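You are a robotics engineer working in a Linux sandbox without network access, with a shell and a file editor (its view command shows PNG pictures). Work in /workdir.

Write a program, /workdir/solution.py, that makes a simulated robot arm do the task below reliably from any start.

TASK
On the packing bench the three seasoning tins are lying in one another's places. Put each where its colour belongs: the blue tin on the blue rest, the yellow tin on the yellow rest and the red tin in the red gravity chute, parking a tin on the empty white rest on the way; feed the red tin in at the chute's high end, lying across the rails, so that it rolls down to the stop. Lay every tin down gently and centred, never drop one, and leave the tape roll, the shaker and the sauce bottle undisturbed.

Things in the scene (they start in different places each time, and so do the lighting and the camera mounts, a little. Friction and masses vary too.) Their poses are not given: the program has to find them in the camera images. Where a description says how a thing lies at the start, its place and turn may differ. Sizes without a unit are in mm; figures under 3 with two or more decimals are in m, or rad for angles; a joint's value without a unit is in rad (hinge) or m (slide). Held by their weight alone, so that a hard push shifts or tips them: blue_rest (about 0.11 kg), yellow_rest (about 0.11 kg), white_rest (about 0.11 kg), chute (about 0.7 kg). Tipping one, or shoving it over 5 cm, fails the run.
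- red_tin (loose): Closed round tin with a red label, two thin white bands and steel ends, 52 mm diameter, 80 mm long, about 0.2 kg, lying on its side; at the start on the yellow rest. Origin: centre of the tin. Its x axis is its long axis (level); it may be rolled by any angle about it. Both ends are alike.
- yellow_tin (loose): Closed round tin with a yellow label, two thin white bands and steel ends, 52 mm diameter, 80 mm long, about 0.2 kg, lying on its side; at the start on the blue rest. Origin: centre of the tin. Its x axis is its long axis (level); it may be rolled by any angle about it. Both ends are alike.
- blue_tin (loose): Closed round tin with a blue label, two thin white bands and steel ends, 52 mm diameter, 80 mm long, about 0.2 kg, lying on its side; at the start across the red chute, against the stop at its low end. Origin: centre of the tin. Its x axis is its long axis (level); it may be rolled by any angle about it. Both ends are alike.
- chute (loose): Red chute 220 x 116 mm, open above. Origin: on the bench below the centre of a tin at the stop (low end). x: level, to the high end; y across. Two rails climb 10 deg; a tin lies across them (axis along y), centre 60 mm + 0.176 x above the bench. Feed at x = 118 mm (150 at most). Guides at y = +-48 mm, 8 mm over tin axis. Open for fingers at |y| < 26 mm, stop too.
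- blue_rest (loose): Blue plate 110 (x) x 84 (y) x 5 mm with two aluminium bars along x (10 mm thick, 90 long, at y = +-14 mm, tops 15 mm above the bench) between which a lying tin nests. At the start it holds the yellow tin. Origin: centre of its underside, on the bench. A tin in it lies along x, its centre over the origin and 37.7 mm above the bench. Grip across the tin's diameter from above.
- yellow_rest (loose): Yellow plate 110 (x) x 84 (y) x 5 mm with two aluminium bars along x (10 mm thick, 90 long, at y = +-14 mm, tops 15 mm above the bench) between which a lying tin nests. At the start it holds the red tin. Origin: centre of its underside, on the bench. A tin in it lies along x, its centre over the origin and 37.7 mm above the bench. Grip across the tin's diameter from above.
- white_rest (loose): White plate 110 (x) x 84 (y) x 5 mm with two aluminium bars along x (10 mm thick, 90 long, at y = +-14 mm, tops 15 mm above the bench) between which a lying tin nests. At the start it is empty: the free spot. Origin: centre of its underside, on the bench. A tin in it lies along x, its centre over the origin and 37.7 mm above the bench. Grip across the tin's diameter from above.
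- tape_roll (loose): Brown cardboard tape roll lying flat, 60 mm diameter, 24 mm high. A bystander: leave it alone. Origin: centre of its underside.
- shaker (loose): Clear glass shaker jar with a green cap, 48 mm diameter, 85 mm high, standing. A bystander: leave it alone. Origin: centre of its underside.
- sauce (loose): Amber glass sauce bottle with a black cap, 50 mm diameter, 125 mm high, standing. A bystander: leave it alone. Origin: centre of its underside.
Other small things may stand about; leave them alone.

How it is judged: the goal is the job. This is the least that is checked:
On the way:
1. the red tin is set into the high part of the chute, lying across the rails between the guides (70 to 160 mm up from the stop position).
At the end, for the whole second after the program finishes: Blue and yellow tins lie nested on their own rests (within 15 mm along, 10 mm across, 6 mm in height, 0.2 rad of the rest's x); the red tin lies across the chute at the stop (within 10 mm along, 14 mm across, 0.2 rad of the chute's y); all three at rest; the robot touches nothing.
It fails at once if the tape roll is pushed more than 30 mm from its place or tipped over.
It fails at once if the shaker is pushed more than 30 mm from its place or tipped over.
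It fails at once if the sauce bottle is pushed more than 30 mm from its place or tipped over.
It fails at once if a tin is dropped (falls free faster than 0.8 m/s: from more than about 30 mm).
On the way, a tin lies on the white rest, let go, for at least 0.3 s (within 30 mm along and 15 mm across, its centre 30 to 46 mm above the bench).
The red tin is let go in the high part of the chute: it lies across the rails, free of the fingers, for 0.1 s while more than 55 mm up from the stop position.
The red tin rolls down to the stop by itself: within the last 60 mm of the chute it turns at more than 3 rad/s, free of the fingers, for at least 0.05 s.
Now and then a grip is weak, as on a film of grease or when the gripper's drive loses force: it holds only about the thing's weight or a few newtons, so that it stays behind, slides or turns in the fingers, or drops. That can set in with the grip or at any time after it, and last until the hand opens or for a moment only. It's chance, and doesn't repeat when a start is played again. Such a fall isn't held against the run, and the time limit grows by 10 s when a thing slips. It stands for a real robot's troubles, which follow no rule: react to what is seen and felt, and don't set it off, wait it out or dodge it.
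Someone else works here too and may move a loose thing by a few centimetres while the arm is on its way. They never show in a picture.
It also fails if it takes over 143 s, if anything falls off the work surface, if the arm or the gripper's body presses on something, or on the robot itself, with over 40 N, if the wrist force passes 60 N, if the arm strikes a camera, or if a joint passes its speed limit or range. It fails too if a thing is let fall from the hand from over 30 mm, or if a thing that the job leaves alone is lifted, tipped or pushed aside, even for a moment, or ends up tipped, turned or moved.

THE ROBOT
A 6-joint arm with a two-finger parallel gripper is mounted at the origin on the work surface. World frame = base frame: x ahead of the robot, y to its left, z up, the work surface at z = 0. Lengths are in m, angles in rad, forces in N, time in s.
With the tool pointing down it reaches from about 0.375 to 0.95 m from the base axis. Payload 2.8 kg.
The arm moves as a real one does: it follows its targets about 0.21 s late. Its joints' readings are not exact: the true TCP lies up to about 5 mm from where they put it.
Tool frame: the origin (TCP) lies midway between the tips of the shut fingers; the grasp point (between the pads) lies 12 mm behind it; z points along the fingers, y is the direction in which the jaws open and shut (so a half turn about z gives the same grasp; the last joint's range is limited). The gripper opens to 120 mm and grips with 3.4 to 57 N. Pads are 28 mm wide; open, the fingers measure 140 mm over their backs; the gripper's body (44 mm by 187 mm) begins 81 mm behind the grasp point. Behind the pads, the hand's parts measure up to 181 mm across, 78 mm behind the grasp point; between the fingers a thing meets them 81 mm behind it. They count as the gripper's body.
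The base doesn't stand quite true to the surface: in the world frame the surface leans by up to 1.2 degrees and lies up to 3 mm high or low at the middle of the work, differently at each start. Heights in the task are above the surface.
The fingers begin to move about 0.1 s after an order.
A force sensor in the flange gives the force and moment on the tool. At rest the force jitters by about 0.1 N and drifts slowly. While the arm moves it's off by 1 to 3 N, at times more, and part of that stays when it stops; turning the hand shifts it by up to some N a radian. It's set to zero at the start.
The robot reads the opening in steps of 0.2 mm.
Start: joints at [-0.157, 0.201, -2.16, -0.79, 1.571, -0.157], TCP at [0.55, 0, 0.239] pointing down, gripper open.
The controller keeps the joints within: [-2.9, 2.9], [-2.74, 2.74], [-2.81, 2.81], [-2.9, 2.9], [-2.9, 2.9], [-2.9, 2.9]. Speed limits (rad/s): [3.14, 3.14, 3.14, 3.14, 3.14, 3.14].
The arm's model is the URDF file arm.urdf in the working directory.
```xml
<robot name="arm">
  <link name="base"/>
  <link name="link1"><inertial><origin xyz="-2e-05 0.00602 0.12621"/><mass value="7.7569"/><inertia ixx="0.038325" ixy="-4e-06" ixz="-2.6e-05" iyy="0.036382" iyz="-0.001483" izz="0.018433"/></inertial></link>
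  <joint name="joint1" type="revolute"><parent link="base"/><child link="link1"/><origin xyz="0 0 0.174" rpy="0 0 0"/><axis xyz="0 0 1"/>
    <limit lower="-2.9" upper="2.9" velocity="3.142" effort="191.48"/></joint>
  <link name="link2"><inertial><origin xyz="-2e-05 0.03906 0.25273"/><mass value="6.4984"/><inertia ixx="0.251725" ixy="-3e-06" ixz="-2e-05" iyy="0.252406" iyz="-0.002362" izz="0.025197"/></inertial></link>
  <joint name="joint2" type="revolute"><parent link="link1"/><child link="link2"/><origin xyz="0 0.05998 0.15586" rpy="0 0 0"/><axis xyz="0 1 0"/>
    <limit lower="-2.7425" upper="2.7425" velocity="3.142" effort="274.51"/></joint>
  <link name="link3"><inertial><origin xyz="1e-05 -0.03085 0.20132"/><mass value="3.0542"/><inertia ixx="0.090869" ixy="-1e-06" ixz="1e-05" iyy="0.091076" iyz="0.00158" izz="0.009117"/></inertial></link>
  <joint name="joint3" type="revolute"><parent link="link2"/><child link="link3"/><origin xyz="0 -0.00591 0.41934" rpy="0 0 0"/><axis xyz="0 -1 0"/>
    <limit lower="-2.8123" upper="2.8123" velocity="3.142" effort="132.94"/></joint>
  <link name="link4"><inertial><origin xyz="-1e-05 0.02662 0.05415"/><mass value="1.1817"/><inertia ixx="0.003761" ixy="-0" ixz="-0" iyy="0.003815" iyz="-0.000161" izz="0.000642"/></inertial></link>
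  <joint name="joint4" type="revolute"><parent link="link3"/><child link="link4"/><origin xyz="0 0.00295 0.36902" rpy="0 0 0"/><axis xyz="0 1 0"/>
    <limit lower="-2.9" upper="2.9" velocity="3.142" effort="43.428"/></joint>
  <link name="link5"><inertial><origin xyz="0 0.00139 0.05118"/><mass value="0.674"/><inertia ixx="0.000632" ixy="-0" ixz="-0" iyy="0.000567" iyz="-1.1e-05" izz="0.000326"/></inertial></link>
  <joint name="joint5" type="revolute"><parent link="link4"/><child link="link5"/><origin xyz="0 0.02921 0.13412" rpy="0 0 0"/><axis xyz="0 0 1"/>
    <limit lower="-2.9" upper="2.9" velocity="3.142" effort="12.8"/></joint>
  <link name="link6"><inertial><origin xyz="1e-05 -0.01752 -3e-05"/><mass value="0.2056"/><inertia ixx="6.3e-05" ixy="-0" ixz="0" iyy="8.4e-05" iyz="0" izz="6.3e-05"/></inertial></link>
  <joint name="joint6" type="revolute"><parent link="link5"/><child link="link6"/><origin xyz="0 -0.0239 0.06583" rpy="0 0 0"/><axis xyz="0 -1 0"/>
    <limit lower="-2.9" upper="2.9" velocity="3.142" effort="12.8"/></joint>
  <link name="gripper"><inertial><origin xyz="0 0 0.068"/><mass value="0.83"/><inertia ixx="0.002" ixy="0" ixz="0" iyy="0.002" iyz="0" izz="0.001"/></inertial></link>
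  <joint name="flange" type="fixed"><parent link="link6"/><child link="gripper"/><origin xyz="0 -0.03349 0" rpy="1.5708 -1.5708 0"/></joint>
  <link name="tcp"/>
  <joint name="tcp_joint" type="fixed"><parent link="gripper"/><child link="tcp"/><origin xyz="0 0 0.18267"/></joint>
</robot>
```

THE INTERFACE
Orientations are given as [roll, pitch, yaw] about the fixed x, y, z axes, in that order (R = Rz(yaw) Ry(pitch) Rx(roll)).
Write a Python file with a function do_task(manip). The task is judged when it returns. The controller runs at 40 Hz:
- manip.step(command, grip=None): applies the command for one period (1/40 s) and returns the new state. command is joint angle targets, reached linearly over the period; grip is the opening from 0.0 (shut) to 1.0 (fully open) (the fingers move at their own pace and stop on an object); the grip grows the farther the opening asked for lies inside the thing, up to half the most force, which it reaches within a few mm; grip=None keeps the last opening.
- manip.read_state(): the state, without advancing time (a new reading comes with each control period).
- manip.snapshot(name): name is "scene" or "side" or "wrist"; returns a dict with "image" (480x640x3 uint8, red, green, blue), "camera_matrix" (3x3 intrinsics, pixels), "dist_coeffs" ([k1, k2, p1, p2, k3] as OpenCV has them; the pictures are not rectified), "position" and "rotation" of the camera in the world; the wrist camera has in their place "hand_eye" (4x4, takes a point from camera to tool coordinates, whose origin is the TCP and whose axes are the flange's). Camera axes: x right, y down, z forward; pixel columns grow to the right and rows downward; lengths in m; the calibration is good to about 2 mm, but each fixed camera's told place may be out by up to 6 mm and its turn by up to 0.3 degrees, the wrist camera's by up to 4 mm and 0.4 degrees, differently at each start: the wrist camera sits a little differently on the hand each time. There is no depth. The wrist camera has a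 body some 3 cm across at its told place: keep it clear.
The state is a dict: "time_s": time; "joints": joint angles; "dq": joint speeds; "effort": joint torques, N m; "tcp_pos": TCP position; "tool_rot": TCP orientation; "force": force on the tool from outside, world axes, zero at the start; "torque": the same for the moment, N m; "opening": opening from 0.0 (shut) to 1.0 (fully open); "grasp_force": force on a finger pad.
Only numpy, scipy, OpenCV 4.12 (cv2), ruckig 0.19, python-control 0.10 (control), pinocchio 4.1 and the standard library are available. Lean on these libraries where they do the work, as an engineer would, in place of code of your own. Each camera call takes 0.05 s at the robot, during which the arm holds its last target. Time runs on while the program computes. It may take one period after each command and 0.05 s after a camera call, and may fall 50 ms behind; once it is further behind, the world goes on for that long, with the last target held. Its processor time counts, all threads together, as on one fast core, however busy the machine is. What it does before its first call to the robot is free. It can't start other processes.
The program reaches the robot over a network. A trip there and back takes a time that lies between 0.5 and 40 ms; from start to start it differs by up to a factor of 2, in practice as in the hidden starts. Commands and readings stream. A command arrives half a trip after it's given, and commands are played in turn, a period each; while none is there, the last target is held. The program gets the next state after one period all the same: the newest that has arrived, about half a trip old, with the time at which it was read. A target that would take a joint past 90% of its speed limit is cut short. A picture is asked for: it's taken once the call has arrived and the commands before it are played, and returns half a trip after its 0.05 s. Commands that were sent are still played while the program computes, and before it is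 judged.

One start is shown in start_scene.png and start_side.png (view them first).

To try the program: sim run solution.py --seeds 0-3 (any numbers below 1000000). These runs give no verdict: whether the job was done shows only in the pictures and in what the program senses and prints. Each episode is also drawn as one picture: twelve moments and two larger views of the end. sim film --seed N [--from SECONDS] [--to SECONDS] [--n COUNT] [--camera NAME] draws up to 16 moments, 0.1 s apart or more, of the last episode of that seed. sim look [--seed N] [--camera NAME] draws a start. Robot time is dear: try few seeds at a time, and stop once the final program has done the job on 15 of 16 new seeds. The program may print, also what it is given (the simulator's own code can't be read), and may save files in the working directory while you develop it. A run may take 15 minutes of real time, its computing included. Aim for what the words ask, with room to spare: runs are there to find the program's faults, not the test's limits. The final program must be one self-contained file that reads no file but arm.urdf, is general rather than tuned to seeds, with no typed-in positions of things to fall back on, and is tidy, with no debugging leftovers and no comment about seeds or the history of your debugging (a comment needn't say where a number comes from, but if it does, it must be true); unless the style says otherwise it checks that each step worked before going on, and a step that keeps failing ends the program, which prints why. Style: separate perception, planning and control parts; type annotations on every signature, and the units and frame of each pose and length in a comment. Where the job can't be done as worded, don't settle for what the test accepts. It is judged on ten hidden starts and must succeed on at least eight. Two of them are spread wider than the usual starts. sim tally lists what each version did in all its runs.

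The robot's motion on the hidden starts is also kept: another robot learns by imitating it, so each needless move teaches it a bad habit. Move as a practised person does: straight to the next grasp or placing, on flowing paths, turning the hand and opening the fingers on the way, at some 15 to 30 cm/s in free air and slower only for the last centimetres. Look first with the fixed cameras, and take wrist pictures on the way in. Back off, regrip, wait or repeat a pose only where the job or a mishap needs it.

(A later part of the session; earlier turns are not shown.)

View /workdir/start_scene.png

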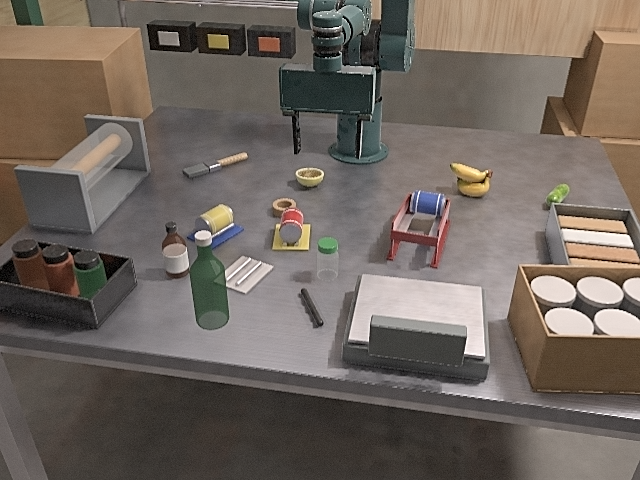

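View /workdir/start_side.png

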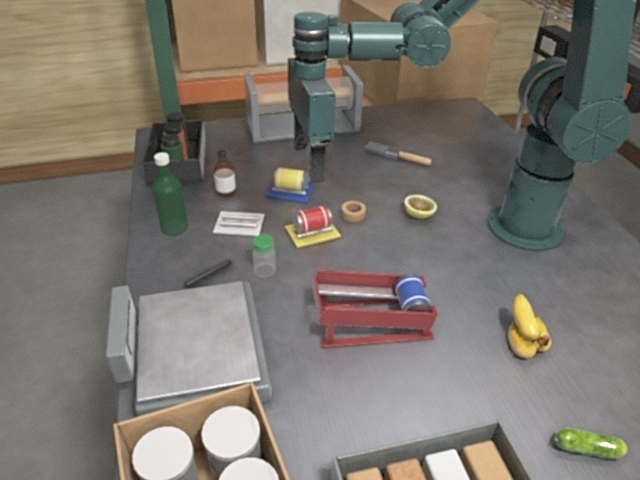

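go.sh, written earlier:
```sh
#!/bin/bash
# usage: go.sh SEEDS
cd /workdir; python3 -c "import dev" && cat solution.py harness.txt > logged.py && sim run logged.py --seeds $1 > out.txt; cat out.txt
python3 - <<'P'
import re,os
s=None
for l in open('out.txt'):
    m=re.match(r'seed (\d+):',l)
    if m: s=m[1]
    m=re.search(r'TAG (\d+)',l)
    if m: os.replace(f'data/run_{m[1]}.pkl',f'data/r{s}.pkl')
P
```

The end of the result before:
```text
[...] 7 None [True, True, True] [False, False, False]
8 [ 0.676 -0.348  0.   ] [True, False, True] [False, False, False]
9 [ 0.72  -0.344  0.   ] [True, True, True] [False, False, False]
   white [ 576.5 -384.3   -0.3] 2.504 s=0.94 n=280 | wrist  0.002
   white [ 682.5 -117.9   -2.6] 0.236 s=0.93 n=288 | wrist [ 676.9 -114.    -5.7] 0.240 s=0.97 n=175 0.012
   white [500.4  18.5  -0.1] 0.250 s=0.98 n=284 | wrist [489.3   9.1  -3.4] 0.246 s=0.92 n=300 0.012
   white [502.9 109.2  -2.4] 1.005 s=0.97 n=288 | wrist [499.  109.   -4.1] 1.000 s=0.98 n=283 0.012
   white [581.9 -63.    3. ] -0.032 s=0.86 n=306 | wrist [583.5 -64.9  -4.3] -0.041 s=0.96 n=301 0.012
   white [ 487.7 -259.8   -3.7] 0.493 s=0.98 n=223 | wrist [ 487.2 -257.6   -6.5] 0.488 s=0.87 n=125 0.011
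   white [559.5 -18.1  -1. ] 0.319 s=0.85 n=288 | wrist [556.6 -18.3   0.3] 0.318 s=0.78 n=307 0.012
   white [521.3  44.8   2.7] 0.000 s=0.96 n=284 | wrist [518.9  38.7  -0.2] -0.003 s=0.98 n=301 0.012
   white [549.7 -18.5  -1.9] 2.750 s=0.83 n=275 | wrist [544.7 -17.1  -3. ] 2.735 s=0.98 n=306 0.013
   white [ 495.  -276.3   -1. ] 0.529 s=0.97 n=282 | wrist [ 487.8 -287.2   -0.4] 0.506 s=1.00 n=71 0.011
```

```bash
cd /workdir; python3 - <<'E'
from ed import edit
edit('3_world.py','''            if min(under.support, top.support) > 0.45 and lies_in(top.pose, under.pose @ seat, 1.5):''','''            anchor = under.pose if under.support > GOOD_SUPPORT else both.pose
            if min(both.support, top.support) > 0.45 and lies_in(top.pose, anchor @ seat, 1.5):''')
s=open('src/6_job.py').read()
a=s.index('    def run(self)');b=s.index('    def cruise_z')
s=s[:a]+'''    def run(self) -> None:
        for tin, holder in MOVES:
            self.transfer(tin, holder)
        self.rise(self.clear_z + 0.06)
        for tin, holder in HOME.items():
            self.make_sure(tin, holder)

    def transfer(self, tin: str, holder: str) -> None:
        """Brings a tin to a holder, unless a close look shows it nested there already."""
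        for _ in range(ATTEMPTS):
            try:
                if not self.arm.carrying:
                    grasp = self.reach_for(tin)
                    if holder != "chute" and self.world.holder_of(tin, 1.0) == holder:
                        return
                    self.pick(grasp)
                self.place(tin, holder)
                return
            except Mishap as mishap:
                print(f"{tin} tin to {holder}: {mishap}")
                self.recover(tin)
        raise Failure(f"the {tin} tin could not be put on the {holder} holder")

    def make_sure(self, tin: str, holder: str) -> None:
        """Checks that a tin has ended in its holder, and puts it there again if not."""
        for _ in range(ATTEMPTS):
            if self.is_home(tin, holder):
                return
            print(f"the {tin} tin is not seen in its place")
            self.relocate(tin)
            self.transfer(tin, holder)
            self.rise(self.clear_z + 0.06)
        raise Failure(f"the {tin} tin does not stay in its place")

    def is_home(self, tin: str, holder: str) -> bool:
        """Whether some camera shows the tin seated, allowing it time to roll there."""
        arm, world = self.arm, self.world
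        for _ in range(3):
            if np.linalg.norm(world.tins[tin][:2, 3] - arm.level.position[:2]) < 0.15:
                if world.see_tin(arm.look("wrist"), tin) and world.holder_of(tin, 1.2) == holder:
                    return True
            elif any(world.is_in(arm.look(camera), tin, holder) for camera in ("side", "scene")):
                return True
            arm.wait(0.3)
        return world.is_in(arm.look("side"), tin, holder)

'''+s[b:]
a=s.index('    def is_seated');b=s.index('def do_task')
s=s[:a].rstrip()+'\n\n\n'+s[b:]
open('src/6_job.py','w').write(s)
edit('6_job.py','''    def pick(self, tin: str) -> None:
''','''    def reach_for(self, tin: str) -> Array:
        """Brings the open hand over a tin; returns the TCP pose for the grasp."""
''','''        goal = self.approach(lambda: world.tins[tin], lambda: world.grip,
                             lambda view: world.see_tin(view, tin))
        self.descend(goal[2, 3])
''','''        return self.approach(lambda: world.tins[tin], lambda: world.grip,
                             lambda view: world.see_tin(view, tin))

    def pick(self, grasp: Array) -> None:
        """Goes on down to the TCP pose `grasp` and grips the tin there."""
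        arm = self.arm
        self.descend(grasp[2, 3])
''')
s=open('src/3_world.py').read();a=s.index('    def is_in')
s=s[:a]+'''    def is_in(self, view: View, tin: str, holder: str) -> bool:
        """Whether a fixed camera shows the tin seated in the holder."""
        top, under, seat = TINS[tin], HOLDERS[holder], resting_seat(holder)
        others = [thing for thing in self.around(top) if thing[0] is not under]
        both = track(view, under.carrying(top, seat), self.holders[holder], others, ON_PLANE)
        base = refine(view, under, both.pose, [*others, (top, both.pose @ seat)], ON_PLANE)
        anchor = base.pose if base.support > GOOD_SUPPORT else both.pose
        fit = refine(view, top, anchor @ seat, [*others, (under, anchor)], ON_PLANE)
        return min(both.support, fit.support) > 0.45 and lies_in(fit.pose, anchor @ seat, 1.5)


'''
open('src/3_world.py','w').write(s)
E
sed -i "s/_ev('PICKED %s gap %.1f F %.1f'%(a,/_ev('PICKED gap %.1f F %.1f'%(/" harness.txt
sed -i 's/w.is_in(V,t,h)/[int(w.is_in(v,t,h)) for v in V]/g' t5.py; python3 t5.py; ./go.sh 1-4
```

```text
0 [ 0.712 -0.288  0.   ] [[1, 1], [1, 1], [1, 1]] [[0, 0], [0, 0], [0, 0]]
1 [ 0.716 -0.344  0.   ] [[1, 1], [1, 1], [1, 1]] [[0, 0], [0, 0], [0, 0]]
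2 [ 0.708 -0.348  0.   ] [[1, 1], [1, 1], [1, 1]] [[0, 0], [0, 0], [0, 0]]
3 [ 0.66 -0.42  0.  ] [[1, 1], [1, 1], [1, 1]] [[0, 0], [0, 0], [0, 0]]
4 [ 0.688 -0.356  0.   ] [[1, 1], [1, 0], [1, 1]] [[0, 0], [0, 0], [0, 0]]
5 [ 0.676 -0.388  0.   ] [[1, 1], [1, 1], [1, 1]] [[0, 0], [0, 0], [0, 0]]
6 [ 0.7   -0.304  0.   ] [[1, 1], [1, 1], [1, 1]] [[0, 0], [0, 0], [0, 0]]
7 None [[1, 1], [1, 1], [1, 1]] [[0, 0], [0, 0], [0, 0]]
8 [ 0.676 -0.348  0.   ] [[1, 1], [1, 1], [0, 1]] [[0, 0], [0, 0], [0, 0]]
9 [ 0.72  -0.344  0.   ] [[1, 1], [1, 0], [1, 1]] [[0, 0], [0, 0], [0, 0]]
seed 1: ran (25.83 s, 0.35 s of it while the program computed)
  peaks (forces smoothed over 0.04 s; joint_speed as a share of its limit): {'wrist_N': 12.39, 'joint_speed': 0.65}
  printed:
    24.45 all three tins are in their places
    TAG 19601
seed 2: ran (26.88 s, 0.33 s of it while the program computed)
  peaks (forces smoothed over 0.04 s; joint_speed as a share of its limit): {'wrist_N': 12.43, 'joint_speed': 0.33}
  printed:
    25.51 all three tins are in their places
    TAG 20319
seed 3: ran (29.56 s, 0.39 s of it while the program computed)
  peaks (forces smoothed over 0.04 s; joint_speed as a share of its limit): {'wrist_N': 11.92, 'joint_speed': 0.31}
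  printed:
    28.19 all three tins are in their places
    TAG 86380
seed 4: ran (31.65 s, 0.63 s of it while the program computed)
  peaks (forces smoothed over 0.04 s; joint_speed as a share of its limit): {'wrist_N': 10.94, 'joint_speed': 0.44}
  printed:
    27.92 the blue tin is not seen in its place
    30.27 all three tins are in their places
    TAG 6337
seed 1 drawn, picture: /workdir/pics/film_16_1.png
seed 2 drawn, picture: /workdir/pics/film_16_2.png
seed 3 drawn, picture: /workdir/pics/film_16_3.png
seed 4 drawn, picture: /workdir/pics/film_16_4.png
4 run
```

```bash
cd /workdir; python3 ev.py 3 4; python3 ev.py 1 2 | grep -E "stay|lies_in|goal|s=0.[0-6]"
cat > plot.py <<'E'
import pickle,sys,cv2,numpy as np
O=[]
for s in sys.argv[1:]:
    L=pickle.load(open(f'data/r{s}.pkl','rb'));S=[x[2] for x in L['steps']]
    t=np.array([x['time_s'] for x in S]);p=np.array([x['tcp_pos'] for x in S]);k=np.r_[True,np.diff(t)>0];t=t[k];p=p[k];S=[x for x,y in zip(S,k) if y]
    v=np.linalg.norm(np.gradient(p,t,axis=0),axis=1);im=np.full((330,1900,3),255,'u1');sx=1880/t[-1]
    for y in(0,.1,.2,.3): cv2.line(im,(0,int(320-y*800)),(1900,int(320-y*800)),(220,220,220))
    for x in range(0,int(t[-1]),2): cv2.putText(im,str(x),(int(x*sx),12),0,.4,(0,0,0))
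    for y,c in((v,(0,0,255)),(p[:,2],(255,0,0)),(np.array([x['force'][2] for x in S])/100+.05,(0,150,0)),(np.array([x['grasp_force'] for x in S])/1000,(0,0,0))):
        cv2.polylines(im,[np.c_[t*sx,320-y*800].astype('i4')],False,c,1,cv2.LINE_AA)
    O.append(im)
cv2.imwrite('pics/b.png',np.vstack(O))
E
python3 plot.py 1 3 4
```

View /workdir/pics/b.png

View /workdir/pics/film_16_3.png

```text
  0.17 #1 survey {'chute': '(364.4 322.4 -1.9 y0.046 p0.000)', 'yellow': '(642.9 -278.0 -0.9 y0.016 p0.000)', 'blue': '(549.1 -396.9 -1.6 y2.682 p0.000)', 'white': '(502.9 109.2 -2.4 y1.005 p0.000)'} bottle [ 0.66 -0.42  0.  ] 0.31s
  1.46 #2    track red_tin (637.8 -277.7 29.9 y0.017 p0.017) s=0.93 n=227 d=[-5.2  0.3 -6.9] tcpz=163
  1.46 #2    track yellow (638.0 -276.9 -6.1 y0.015 p-0.000) s=1.00 n=103 d=[0.3 0.8 1.7] tcpz=163
  1.93 #3    track red_tin (638.9 -276.6 31.1 y0.017 p0.030) s=0.93 n=243 d=[1.1 1.1 1.2] tcpz=122
  1.93 #3    track yellow (638.6 -276.1 -6.7 y0.015 p0.000) s=0.99 n=119 d=[-0.3  0.5 -0.1] tcpz=122
  1.93 #3 goal (638.9 -276.6 19.1 y0.017 p0.000) roll -0.00
  1.93 #3    lies_in False (-611.1 -246.5 -27.1 y-1.600 p0.030)
  1.93 #3    lies_in True (0.3 -0.5 0.1 y0.002 p0.030)
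  2.90 #3 PICKED gap 51.4 F 28.5
  4.63 #4    grip True (0.0 -0.7 -14.3 y0.001 p-0.026) s=0.92 n=145 0.008s
  4.63 #4    track white (498.1 109.5 -4.1 y0.998 p0.001) s=0.99 n=302 d=[-4.8  0.3 -1.7] tcpz=157
  5.12 #5    grip True (-0.6 -0.6 -13.6 y0.002 p-0.019) s=0.94 n=152 0.004s
  5.12 #5    track white (497.6 109.0 -6.4 y0.999 p0.001) s=1.00 n=154 d=[-0.4 -0.5 -2.2] tcpz=129
  5.12 #5 goal (498.3 109.2 17.7 y0.999 p0.000) roll -0.00
  6.05 #5 stay z=21.0 Fz=6.0
  6.14 #6    grip True (-0.5 -0.6 -13.7 y0.002 p-0.015) s=0.97 n=164 0.007s
  6.14 #6    track white (500.1 108.9 -3.7 y1.000 p0.001) s=0.97 n=112 d=[ 2.4 -0.2  2.6] tcpz=20
  6.14 #6    lies_in True (-0.6 -0.2 0.1 y-0.004 p0.017)
  6.27 #6 PLACED ('red', 'white')
  8.36 #7    track yellow_tin (545.4 -400.0 27.7 y2.725 p-0.008) s=0.98 n=227 d=[-3.7 -3.1 -8.4] tcpz=160
  8.36 #7    track blue (542.7 -397.9 -8.3 y2.722 p-0.000) s=0.81 n=103 d=[-2.8  2.2  1.7] tcpz=160
  8.88 #8    track yellow_tin (548.8 -397.4 31.6 y2.734 p-0.053) s=0.92 n=250 d=[3.4 2.6 3.9] tcpz=121
  8.88 #8    track blue (544.4 -394.8 -8.9 y2.726 p0.000) s=1.00 n=113 d=[-4.4  2.6 -2.9] tcpz=121
  8.88 #8 goal (548.6 -398.0 19.6 y-0.408 p0.000) roll 0.00
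  8.88 #8    lies_in False (-727.6 -150.9 -26.5 y1.117 p-0.053)
  8.88 #8    lies_in False (-91.6 -119.9 0.6 y2.719 p-0.053)
  8.88 #8    lies_in True (-5.0 0.6 2.9 y0.008 p-0.053)
  9.85 #8 PICKED gap 51.4 F 28.5
 10.61 #9    grip True (-1.9 -0.7 -10.9 y0.000 p-0.017) s=0.93 n=157 0.008s
 10.61 #9    track yellow (639.4 -274.3 -5.6 y0.020 p0.001) s=0.90 n=206 d=[0.7 1.8 1.1] tcpz=133
 11.07 #10    grip True (-1.9 -0.6 -10.9 y0.003 p-0.017) s=0.95 n=155 0.008s
 11.07 #10    track yellow (639.0 -274.5 -6.0 y0.020 p0.000) s=0.99 n=132 d=[-0.4 -0.2 -0.4] tcpz=127
 11.07 #10 goal (640.9 -275.1 20.8 y0.020 p0.000) roll -0.00
 11.97 #10 stay z=24.0 Fz=-0.3
 12.06 #11    grip True (-2.1 -0.6 -10.8 y0.002 p-0.018) s=0.89 n=160 0.008s
 12.06 #11    track yellow (638.5 -275.6 -4.1 y0.015 p0.001) s=0.89 n=60 d=[-0.5 -1.1  1.9] tcpz=23
 12.06 #11    lies_in True (1.5 0.1 0.5 y0.003 p0.021)
 12.18 #11 PLACED ('yellow', 'yellow')
 14.80 #12    track blue_tin (359.0 325.4 51.0 y1.622 p0.000) s=0.85 n=178 d=[-5.4  3.  -7.1] tcpz=157
 14.80 #12    track chute (359.4 322.7 -9.1 y0.036 p0.000) s=0.38 n=77 d=[ 0.4 -2.7 -0.1] tcpz=157
 15.28 #13    track blue_tin (361.6 322.0 53.4 y1.614 p0.024) s=0.86 n=213 d=[ 2.6 -3.4  2.4] tcpz=146
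 15.28 #13    track chute (362.2 320.6 -4.3 y0.044 p0.002) s=0.90 n=137 d=[ 0.5 -1.4  2.2] tcpz=146
 15.28 #13 goal (362.2 322.1 41.4 y1.614 p0.000) roll -0.00
 15.28 #13    lies_in True (1.4 0.4 -2.2 y-0.001 p0.024)
 16.26 #13 PICKED gap 51.4 F 28.5
 19.18 #14    grip True (-1.1 -0.7 -12.0 y-0.000 p-0.007) s=0.77 n=154 0.011s
 19.18 #14    track blue (543.3 -397.7 -9.1 y2.722 p0.000) s=0.98 n=199 d=[-1.1 -2.8 -0.2] tcpz=155
 19.67 #15    grip True (-1.1 -0.6 -12.0 y-0.001 p-0.006) s=0.74 n=158 0.004s
 19.67 #15    track blue (544.7 -394.7 -9.0 y2.727 p0.000) s=0.99 n=128 d=[1.4 2.9 0.1] tcpz=120
 19.67 #15 goal (545.4 -395.8 16.7 y-0.415 p0.000) roll 0.00
 20.52 #15 stay z=20.8 Fz=1.8
 20.61 #16    grip True (-1.1 -0.6 -12.0 y-0.002 p-0.010) s=0.74 n=161 0.007s
 20.61 #16    track blue (545.0 -394.5 -6.9 y2.726 p0.000) s=0.82 n=64 d=[0.3 0.2 2.1] tcpz=20
 20.61 #16    lies_in True (-1.0 1.8 1.1 y-3.140 p0.015)
 20.73 #16 PLACED ('blue', 'blue')
 22.80 #17    track red_tin (497.9 112.9 30.0 y1.005 p0.010) s=0.99 n=232 d=[-2.1  4.  -3.9] tcpz=157
 22.80 #17    track white (498.9 112.1 -4.5 y1.006 p0.001) s=0.98 n=197 d=[ 1.1 -0.8  3.2] tcpz=157
 23.29 #18    track red_tin (499.0 108.8 29.8 y1.003 p0.019) s=0.96 n=230 d=[ 1.1 -4.2 -0.3] tcpz=129
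 23.29 #18    track white (499.6 109.4 -6.3 y1.001 p-0.001) s=0.99 n=185 d=[0.6 0.6 1.7] tcpz=129
 23.29 #18 goal (499.5 108.4 17.8 y1.003 p0.000) roll -0.00
 24.32 #18 PICKED gap 51.4 F 28.5
 25.38 #19    grip True (1.3 -0.8 -17.1 y0.000 p-0.041) s=0.89 n=137 0.008s
 25.38 #19    track chute (360.2 323.1 -5.4 y0.051 p0.002) s=0.80 n=104 d=[-2.   2.5 -1.1] tcpz=154
 25.82 #20    grip True (1.4 -0.9 -17.2 y0.000 p-0.042) s=0.94 n=141 0.008s
 25.82 #20    track chute (360.7 320.7 -5.0 y0.046 p0.003) s=0.81 n=161 d=[ 0.5 -2.4  0.4] tcpz=155
 25.82 #20 goal (479.3 324.8 58.9 y1.617 p0.000) roll -0.00
 26.64 #20 stay z=63.5 Fz=1.8
 26.73 #21    grip True (1.4 -0.9 -17.4 y-0.000 p-0.035) s=0.97 n=136 0.004s
 26.73 #21    track chute (361.8 321.3 -4.5 y0.046 p0.003) s=0.68 n=142 d=[1.1 0.5 0.5] tcpz=63
 26.73 #21    lies_in True (-0.4 -1.1 3.5 y-0.000 p0.034)
 26.86 #21 PLACED ('red', 'chute')
 27.62 #22    track red_tin (372.3 318.6 54.4 y1.614 p0.002) s=0.95 n=193 d=[10.7 -2.5 -1.1] tcpz=159
 27.62 #22    track chute (361.0 320.9 -4.0 y0.048 p0.002) s=0.72 n=195 d=[-11.3   2.3   1.6] tcpz=159
 27.62 #22    lies_in False (-2.8 -11.3 -1.6 y-0.004 p0.002)
 27.62 #22    lies_in False (-257.3 598.1 21.4 y1.599 p0.003)
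 27.62 #22    lies_in False (445.9 -582.9 22.1 y-1.112 p-0.000)
 27.62 #22    lies_in False (107.4 220.1 23.1 y0.614 p0.003)
 28.01 #23    track red_tin (357.6 318.3 52.3 y1.615 p0.004) s=0.97 n=218 d=[-14.7  -0.3  -2.1] tcpz=164
 28.01 #23    track chute (358.2 320.7 -4.1 y0.048 p0.003) s=0.71 n=193 d=[0.6 2.4 3.6] tcpz=164
 28.01 #23    lies_in True (-2.3 0.6 -3.6 y-0.003 p0.003)
 28.10 #24    track pair (641.3 -285.4 -4.1 y0.017 p0.001) s=0.81 n=238 d=[ 2.8 -9.8  0. ] tcpz=164
 28.10 #24    lies_in True (1.8 -3.1 0.0 y0.051 p-0.000)
 28.10 #24 is_in ('yellow', 'yellow') True s=0.77
 28.19 #25    track pair (542.8 -407.7 -6.9 y2.691 p0.000) s=0.71 n=207 d=[ -2.2 -13.2   0. ] tcpz=164
 28.19 #25    lies_in True (-2.1 1.2 -0.0 y0.006 p-0.000)
 28.19 #25 is_in ('blue', 'blue') True s=0.70
 28.19 #25 PRINT all three tins are in their places
  0.17 #1 survey {'chute': '(453.4 266.4 1.8 y-0.248 p-0.000)', 'yellow': '(518.7 -370.6 3.5 y-0.027 p-0.000)', 'blue': '(503.4 96.8 1.2 y2.703 p0.000)', 'white': '(581.9 -63.0 3.0 y-0.032 p-0.000)'} bottle [ 0.688 -0.356  0.   ] 0.25s
  1.68 #2    track red_tin (520.2 -367.3 32.8 y-0.025 p-0.010) s=0.83 n=200 d=[ 1.5  3.3 -8.4] tcpz=164
  1.68 #2    track yellow (519.8 -368.4 -7.2 y-0.022 p-0.001) s=0.78 n=116 d=[-0.5 -1.  -2.2] tcpz=164
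  2.16 #3    track red_tin (521.2 -366.0 33.7 y-0.026 p0.007) s=0.92 n=241 d=[1.  1.3 0.9] tcpz=124
  2.16 #3    track yellow (520.3 -365.9 -4.1 y-0.026 p-0.001) s=0.98 n=118 d=[-0.9  0.1 -0.1] tcpz=124
  2.16 #3 goal (521.2 -366.0 21.7 y-0.026 p0.000) roll 0.00
  2.16 #3    lies_in False (-596.4 -220.9 -28.1 y-1.349 p0.007)
  2.16 #3    lies_in True (0.9 -0.1 0.2 y0.000 p0.008)
  3.16 #3 PICKED gap 51.5 F 28.7
  4.55 #4    grip True (0.7 -0.7 -14.4 y-0.001 p0.003) s=0.87 n=150 0.008s
  4.55 #4    track white (583.7 -63.8 -2.8 y-0.048 p-0.002) s=0.97 n=308 d=[ 1.7 -0.8 -5.8] tcpz=159
  4.99 #5    grip True (0.1 -0.7 -13.7 y-0.001 p0.011) s=0.77 n=163 0.008s
  4.99 #5    track white (583.9 -64.4 -5.0 y-0.045 p-0.002) s=0.97 n=152 d=[ 0.2 -0.7 -2.2] tcpz=132
  4.99 #5 goal (583.9 -65.0 19.0 y-0.045 p0.000) roll 0.00
  5.94 #5 stay z=21.7 Fz=2.9
  6.03 #6    grip True (0.1 -0.6 -13.9 y-0.001 p0.015) s=0.82 n=174 0.008s
  6.03 #6    track white (585.0 -64.9 -4.1 y-0.042 p-0.002) s=0.90 n=109 d=[ 1.1 -0.5  0.9] tcpz=21
  6.03 #6    lies_in True (0.5 -0.1 1.1 y-0.002 p-0.007)
  6.18 #6 PLACED ('red', 'white')
  7.08 #7    track yellow_tin (511.0 98.2 38.9 y2.747 p-0.019) s=0.90 n=121 d=[7.6 1.3 0. ] tcpz=158
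  7.08 #7    track blue (503.7 101.7 -3.9 y2.747 p0.000) s=0.88 n=68 d=[-7.3  3.5 -5.1] tcpz=158
  7.57 #8    track yellow_tin (510.3 98.4 36.6 y2.753 p-0.026) s=0.90 n=248 d=[-0.7  0.3 -2.4] tcpz=138
  7.57 #8    track blue (504.9 100.1 -3.7 y2.751 p0.001) s=0.96 n=115 d=[-5.4  1.6 -2.6] tcpz=138
  7.57 #8 goal (510.1 97.8 24.6 y-0.389 p0.000) roll 0.00
  7.57 #8    lies_in False (-148.9 -96.4 -25.3 y1.430 p-0.026)
  7.57 #8    lies_in False (-22.3 463.9 2.8 y2.779 p-0.027)
  7.57 #8    lies_in True (-5.5 -0.5 2.6 y0.002 p-0.027)
  8.59 #8 PICKED gap 51.5 F 28.7
 10.53 #9    grip True (-0.5 -0.7 -10.5 y-0.001 p-0.008) s=0.84 n=154 0.005s
 10.53 #9    track yellow (520.3 -366.4 -3.1 y-0.021 p-0.003) s=0.91 n=231 d=[ 0.  -0.5  1.1] tcpz=159
 11.00 #10    grip True (-1.5 -0.6 -9.3 y-0.000 p0.007) s=0.86 n=162 0.008s
 11.00 #10    track yellow (520.4 -365.2 -3.3 y-0.027 p-0.003) s=0.94 n=107 d=[ 0.1  1.2 -0.2] tcpz=130
 11.00 #10 goal (522.0 -365.9 25.1 y-0.027 p0.000) roll 0.00
 11.93 #10 stay z=27.6 Fz=1.6
 12.03 #11    grip True (-1.6 -0.6 -9.3 y0.001 p0.013) s=0.80 n=162 0.008s
 12.03 #11    track yellow (521.2 -365.8 -2.5 y-0.025 p-0.003) s=0.86 n=63 d=[ 0.7 -0.5  0.7] tcpz=27
 12.03 #11    lies_in True (0.5 0.1 0.8 y-0.003 p-0.006)
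 12.18 #11 PLACED ('yellow', 'yellow')
 14.72 #12    track blue_tin (454.0 266.6 54.0 y1.320 p-0.015) s=0.89 n=142 d=[ 0.6  0.2 -7.9] tcpz=163
 14.72 #12    track chute (454.1 267.7 -5.2 y-0.250 p0.000) s=0.69 n=73 d=[0.1 1.1 0.8] tcpz=163
 15.21 #13    track blue_tin (454.5 264.4 54.7 y1.316 p-0.001) s=0.87 n=219 d=[ 0.5 -2.1  0.7] tcpz=147
 15.21 #13    track chute (454.9 267.0 -3.8 y-0.250 p-0.001) s=0.75 n=141 d=[0.4 2.5 1.5] tcpz=147
 15.21 #13 goal (455.1 264.3 42.7 y1.316 p0.000) roll -0.00
 15.21 #13    lies_in True (-3.0 -0.2 -1.6 y-0.004 p0.007)
 16.18 #13 PICKED gap 51.5 F 28.7
 17.62 #14    grip True (1.3 -0.7 -13.6 y-0.004 p0.005) s=0.00 n=0 0.076s
 17.62 #14    track blue (504.9 99.6 -5.7 y2.755 p0.001) s=0.94 n=115 d=[-0.1 -0.5 -2. ] tcpz=156
 18.21 #15    grip True (1.2 -0.7 -13.6 y-0.003 p0.005) s=0.00 n=0 0.080s
 18.21 #15    track blue (505.3 100.1 -4.1 y2.751 p0.001) s=0.95 n=113 d=[0.4 0.5 1.6] tcpz=128
 18.21 #15 goal (504.0 99.9 20.0 y-0.391 p0.000) roll 0.00
 19.23 #15 stay z=22.4 Fz=3.6
 19.32 #16    grip True (1.1 -0.7 -13.5 y-0.003 p0.011) s=0.00 n=40 0.078s
 19.32 #16    track blue (507.0 100.2 -3.4 y2.750 p0.002) s=0.87 n=86 d=[1.7 0.1 0.7] tcpz=22
 19.32 #16    lies_in True (0.7 -0.6 0.9 y-3.135 p-0.005)
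 19.57 #16 PLACED ('blue', 'blue')
 20.49 #17    track red_tin (585.9 -67.6 30.6 y-0.042 p-0.020) s=0.99 n=230 d=[ 0.8 -2.7 -3. ] tcpz=153
 20.49 #17    track white (585.2 -66.1 -3.3 y-0.038 p-0.000) s=0.99 n=151 d=[-0.7  1.5  3.8] tcpz=153
 20.98 #18    track red_tin (585.4 -65.1 32.1 y-0.044 p-0.008) s=0.89 n=243 d=[-0.5  2.5  1.5] tcpz=129
 20.98 #18    track white (584.8 -65.2 -5.4 y-0.041 p-0.001) s=0.94 n=182 d=[-0.6 -0.1  0.2] tcpz=129
 20.98 #18 goal (585.3 -65.8 20.1 y-0.044 p0.000) roll 0.00
 21.98 #18 PICKED gap 51.5 F 28.7
 23.36 #19    grip True (2.2 -0.9 -15.0 y-0.004 p-0.007) s=0.85 n=154 0.005s
 23.36 #19    track chute (454.4 267.8 -2.1 y-0.255 p-0.002) s=0.70 n=114 d=[-0.5  0.8  1.7] tcpz=158
 23.77 #20    grip True (1.3 -0.8 -14.0 y-0.007 p0.005) s=0.86 n=153 0.007s
 23.77 #20    track chute (453.2 267.4 -3.1 y-0.251 p-0.003) s=0.82 n=168 d=[-1.2 -0.4 -1. ] tcpz=158
 23.77 #20 goal (568.5 237.4 63.4 y1.320 p0.000) roll -0.00
 24.85 #20 stay z=63.6 Fz=6.5
 24.94 #21    grip True (2.2 -0.9 -15.1 y-0.006 p-0.012) s=0.83 n=152 0.008s
 24.94 #21    track chute (453.8 267.8 -2.8 y-0.250 p-0.004) s=0.68 n=142 d=[0.5 0.4 0.4] tcpz=63
 24.94 #21    lies_in True (0.6 -0.6 0.5 y0.004 p0.027)
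 25.09 #21 PLACED ('red', 'chute')
 25.88 #22    track red_tin (463.8 264.2 56.7 y1.324 p-0.007) s=0.91 n=203 d=[ 9.7 -4.4 -0.5] tcpz=163
 25.88 #22    track chute (454.4 267.4 -4.1 y-0.248 p-0.002) s=0.77 n=194 d=[-9.4  3.2 -0.8] tcpz=163
 25.88 #22    lies_in False (-1.4 -9.8 0.8 y0.001 p0.003)
 25.88 #22    lies_in False (-73.2 628.4 20.0 y1.348 p-0.008)
 25.88 #22    lies_in False (102.6 -135.0 22.3 y-1.426 p-0.007)
 25.88 #22    lies_in False (-134.6 324.1 24.3 y1.365 p-0.007)
 26.27 #23    track red_tin (452.5 266.7 55.1 y1.314 p-0.005) s=0.91 n=219 d=[-11.4   2.5  -1.6] tcpz=168
 26.27 #23    track chute (452.9 267.9 -4.1 y-0.249 p-0.001) s=0.73 n=188 d=[0.4 1.3 0.9] tcpz=168
 26.27 #23    lies_in True (-1.8 0.2 -0.9 y-0.007 p0.003)
 26.37 #24    track pair (522.5 -377.5 -2.5 y-0.024 p-0.003) s=0.58 n=202 d=[  1.4 -11.8   0. ] tcpz=169
 26.37 #24    lies_in True (-0.2 0.1 -0.0 y0.027 p-0.000)
 26.37 #24 is_in ('yellow', 'yellow') True s=0.63
 26.46 #25    track pair (507.2 99.3 -3.5 y2.788 p0.002) s=0.36 n=205 d=[ 0.3 -1.  -0. ] tcpz=169
 26.46 #25 is_in ('blue', 'blue') False s=0.37
 26.55 #26    track pair (483.0 96.6 -3.5 y2.838 p0.002) s=0.07 n=232 d=[-24.   -3.6  -0. ] tcpz=169
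 26.55 #26 is_in ('blue', 'blue') False s=0.06
 26.95 #27    track pair (506.6 98.1 -3.4 y2.810 p0.002) s=0.37 n=210 d=[-0.4 -2.1 -0. ] tcpz=169
 26.95 #27 is_in ('blue', 'blue') False s=0.37
 27.04 #28    track pair (483.0 97.5 -3.5 y2.872 p0.002) s=0.06 n=233 d=[-24.   -2.7  -0. ] tcpz=169
 27.04 #28 is_in ('blue', 'blue') False s=0.06
 27.43 #29    track pair (507.4 99.8 -3.5 y2.778 p0.002) s=0.26 n=208 d=[ 0.5 -0.4 -0. ] tcpz=169
 27.43 #29 is_in ('blue', 'blue') False s=0.27
 27.52 #30    track pair (483.3 97.2 -3.5 y2.848 p0.002) s=0.07 n=232 d=[-23.7  -3.   -0. ] tcpz=169
 27.52 #30 is_in ('blue', 'blue') False s=0.05
 27.92 #31    track pair (507.3 99.8 -3.5 y2.783 p0.002) s=0.29 n=205 d=[ 0.4 -0.4 -0. ] tcpz=169
 27.92 #31 is_in ('blue', 'blue') False s=0.29
 27.92 #31 PRINT the blue tin is not seen in its place
 28.01 #32    track blue_tin (504.2 99.0 31.6 y2.743 p0.021) s=0.85 n=187 d=[-2.8 -1.2 -2.6] tcpz=169
 28.01 #32    track blue (504.5 97.1 -6.6 y2.759 p-0.000) s=0.94 n=86 d=[ 0.3 -1.9 -0.5] tcpz=169
 29.10 #33    track blue_tin (505.2 100.3 30.6 y2.746 p0.023) s=0.86 n=208 d=[ 0.9  1.3 -1. ] tcpz=157
 29.10 #33    track blue (506.6 100.0 -4.9 y2.753 p0.001) s=0.92 n=88 d=[ 1.5 -0.2  2.2] tcpz=157
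 29.59 #34    track blue_tin (506.5 100.7 32.4 y2.750 p0.002) s=0.78 n=197 d=[1.4 0.4 1.8] tcpz=130
 29.59 #34    track blue (507.3 100.2 -3.6 y2.750 p0.001) s=1.00 n=121 d=[ 0.8 -0.4  1.7] tcpz=130
 29.59 #34 goal (506.2 99.8 20.4 y-0.392 p0.000) roll 0.00
 29.59 #34    lies_in False (-149.2 -93.1 -24.6 y1.428 p0.002)
 29.59 #34    lies_in False (-26.4 466.0 -3.8 y2.775 p-0.002)
 29.59 #34    lies_in True (0.9 -0.1 -1.7 y-0.000 p0.002)
 30.27 #35    track blue_tin (506.5 100.7 32.4 y2.750 p0.004) s=0.83 n=197 d=[-0.1  0.1 -0.1] tcpz=124
 30.27 #35    track blue (507.3 100.2 -3.7 y2.750 p0.001) s=0.94 n=124 d=[ 0.9 -0.6  1.6] tcpz=124
 30.27 #35    lies_in False (-149.1 -93.1 -24.7 y1.428 p0.004)
 30.27 #35    lies_in False (-26.4 466.1 -3.8 y2.775 p-0.000)
 30.27 #35    lies_in True (1.1 -0.2 -1.6 y-0.001 p0.003)
 30.27 #35 PRINT all three tins are in their places
  1.63 #3 goal (522.8 -219.1 22.7 y0.044 p0.000) roll -0.00
  1.63 #3    lies_in False (-480.0 -2.2 -24.8 y-1.802 p-0.007)
  1.63 #3    lies_in True (1.1 -0.3 -0.5 y-0.002 p-0.006)
  3.99 #5 goal (677.1 -116.9 19.2 y0.234 p0.000) roll -0.00
  4.94 #5 stay z=21.2 Fz=1.8
  5.03 #6    lies_in True (0.1 -0.1 1.3 y-0.001 p-0.010)
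  6.50 #7    track yellow_tin (422.6 63.3 38.0 y-0.108 p-0.061) s=0.00 n=29 d=[-4.8  7.5  0.7] tcpz=159
  7.04 #8 goal (425.4 58.4 27.2 y-0.109 p0.000) roll 0.00
  7.04 #8    lies_in False (-183.3 14.7 -20.3 y-1.955 p0.016)
  7.04 #8    lies_in False (-82.9 284.9 3.9 y-0.155 p0.018)
  7.04 #8    lies_in True (2.0 0.1 2.0 y0.002 p0.017)
  9.78 #10 goal (523.6 -218.9 24.9 y0.050 p0.000) roll -0.00
 10.68 #10 stay z=27.5 Fz=2.8
 10.77 #11    lies_in True (1.1 -0.0 0.9 y-0.000 p-0.011)
 13.38 #13 goal (389.1 242.1 46.0 y-1.302 p0.000) roll 0.00
 13.38 #13    lies_in True (-1.6 -1.0 0.1 y0.005 p-0.015)
 16.01 #15 goal (423.9 58.3 22.4 y-0.111 p0.000) roll 0.00
 16.86 #15 stay z=26.1 Fz=3.8
 16.95 #16    lies_in True (0.8 0.6 1.5 y0.002 p-0.002)
 18.96 #18 goal (678.3 -117.6 18.9 y0.238 p0.000) roll -0.00
 22.17 #20 goal (502.7 272.7 71.2 y1.840 p0.000) roll -0.00
 23.24 #20 stay z=70.6 Fz=4.0
 23.32 #21    lies_in True (-1.0 -2.3 -0.8 y0.002 p0.021)
 24.27 #22    lies_in True (-2.6 -1.4 0.1 y-0.012 p0.011)
 24.36 #23    lies_in True (-0.7 -1.4 0.0 y-0.012 p-0.000)
 24.45 #24    track pair (442.3 52.5 -0.5 y-0.058 p-0.003) s=0.66 n=105 d=[17.9 -9.5 -0. ] tcpz=174
 24.45 #24    lies_in True (-0.2 -1.4 -0.0 y0.025 p0.000)
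  2.05 #3 goal (557.5 -299.7 16.6 y-0.424 p0.000) roll 0.00
  2.05 #3    lies_in False (-583.4 -245.1 -33.2 y1.390 p-0.023)
  2.05 #3    lies_in True (-4.3 0.4 1.2 y0.002 p-0.024)
  4.96 #5 goal (489.5 9.5 20.1 y0.246 p0.000) roll -0.00
  5.91 #5 stay z=22.7 Fz=3.4
  6.01 #6    lies_in True (0.9 -0.4 0.1 y0.003 p0.008)
  7.59 #8 goal (505.6 -147.0 20.2 y-0.538 p0.000) roll 0.00
  7.59 #8    lies_in False (-447.6 -157.9 -29.6 y1.277 p-0.034)
  7.59 #8    lies_in False (106.1 -117.3 4.7 y-0.112 p-0.035)
  7.59 #8    lies_in True (-1.6 0.2 2.3 y0.004 p-0.035)
  9.92 #10 goal (555.1 -299.0 16.5 y-0.427 p0.000) roll 0.00
 10.82 #10 stay z=19.6 Fz=2.7
 10.92 #11    lies_in True (-1.3 0.3 0.7 y3.140 p0.001)
 13.62 #12    track chute (457.2 314.5 -4.6 y-0.245 p0.000) s=0.39 n=71 d=[ 6.2 -6.   0.3] tcpz=160
 14.10 #13 goal (453.9 315.8 46.4 y1.319 p0.000) roll -0.00
 14.10 #13    lies_in True (-0.8 0.1 -1.7 y-0.003 p0.032)
 17.55 #15 goal (505.0 -147.1 16.7 y-0.542 p0.000) roll 0.00
 18.43 #15 stay z=20.8 Fz=3.7
 18.52 #16    lies_in True (-1.5 1.3 1.4 y3.129 p0.011)
 20.08 #18 goal (491.2 9.1 18.9 y0.246 p0.000) roll -0.00
 22.79 #20 goal (567.5 286.4 64.8 y1.321 p0.000) roll -0.00
 23.77 #20 stay z=67.1 Fz=4.7
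 23.87 #21    lies_in True (1.2 -1.4 2.6 y-0.000 p0.041)
 24.80 #22    lies_in False (-1.1 -16.2 1.2 y-0.007 p0.019)
 24.80 #22    lies_in False (328.6 -521.5 31.4 y-1.404 p0.023)
 24.80 #22    lies_in False (261.3 -378.5 29.4 y-1.300 p0.022)
 24.80 #22    lies_in False (53.0 298.9 27.9 y1.069 p0.024)
 25.20 #23    lies_in True (-1.7 3.5 -3.7 y-0.007 p0.002)
 25.31 #24    lies_in True (0.1 1.5 0.0 y0.020 p-0.000)
 25.41 #25    track pair (559.5 -146.0 -6.9 y2.513 p0.002) s=0.00 n=0 d=[55.  0.  0.] tcpz=170
 25.41 #25 is_in ('blue', 'blue') False s=0.00
 25.51 #26    lies_in True (-2.5 3.5 0.0 y-0.068 p0.000)
 25.51 #26 is_in ('blue', 'blue') True s=0.69
```

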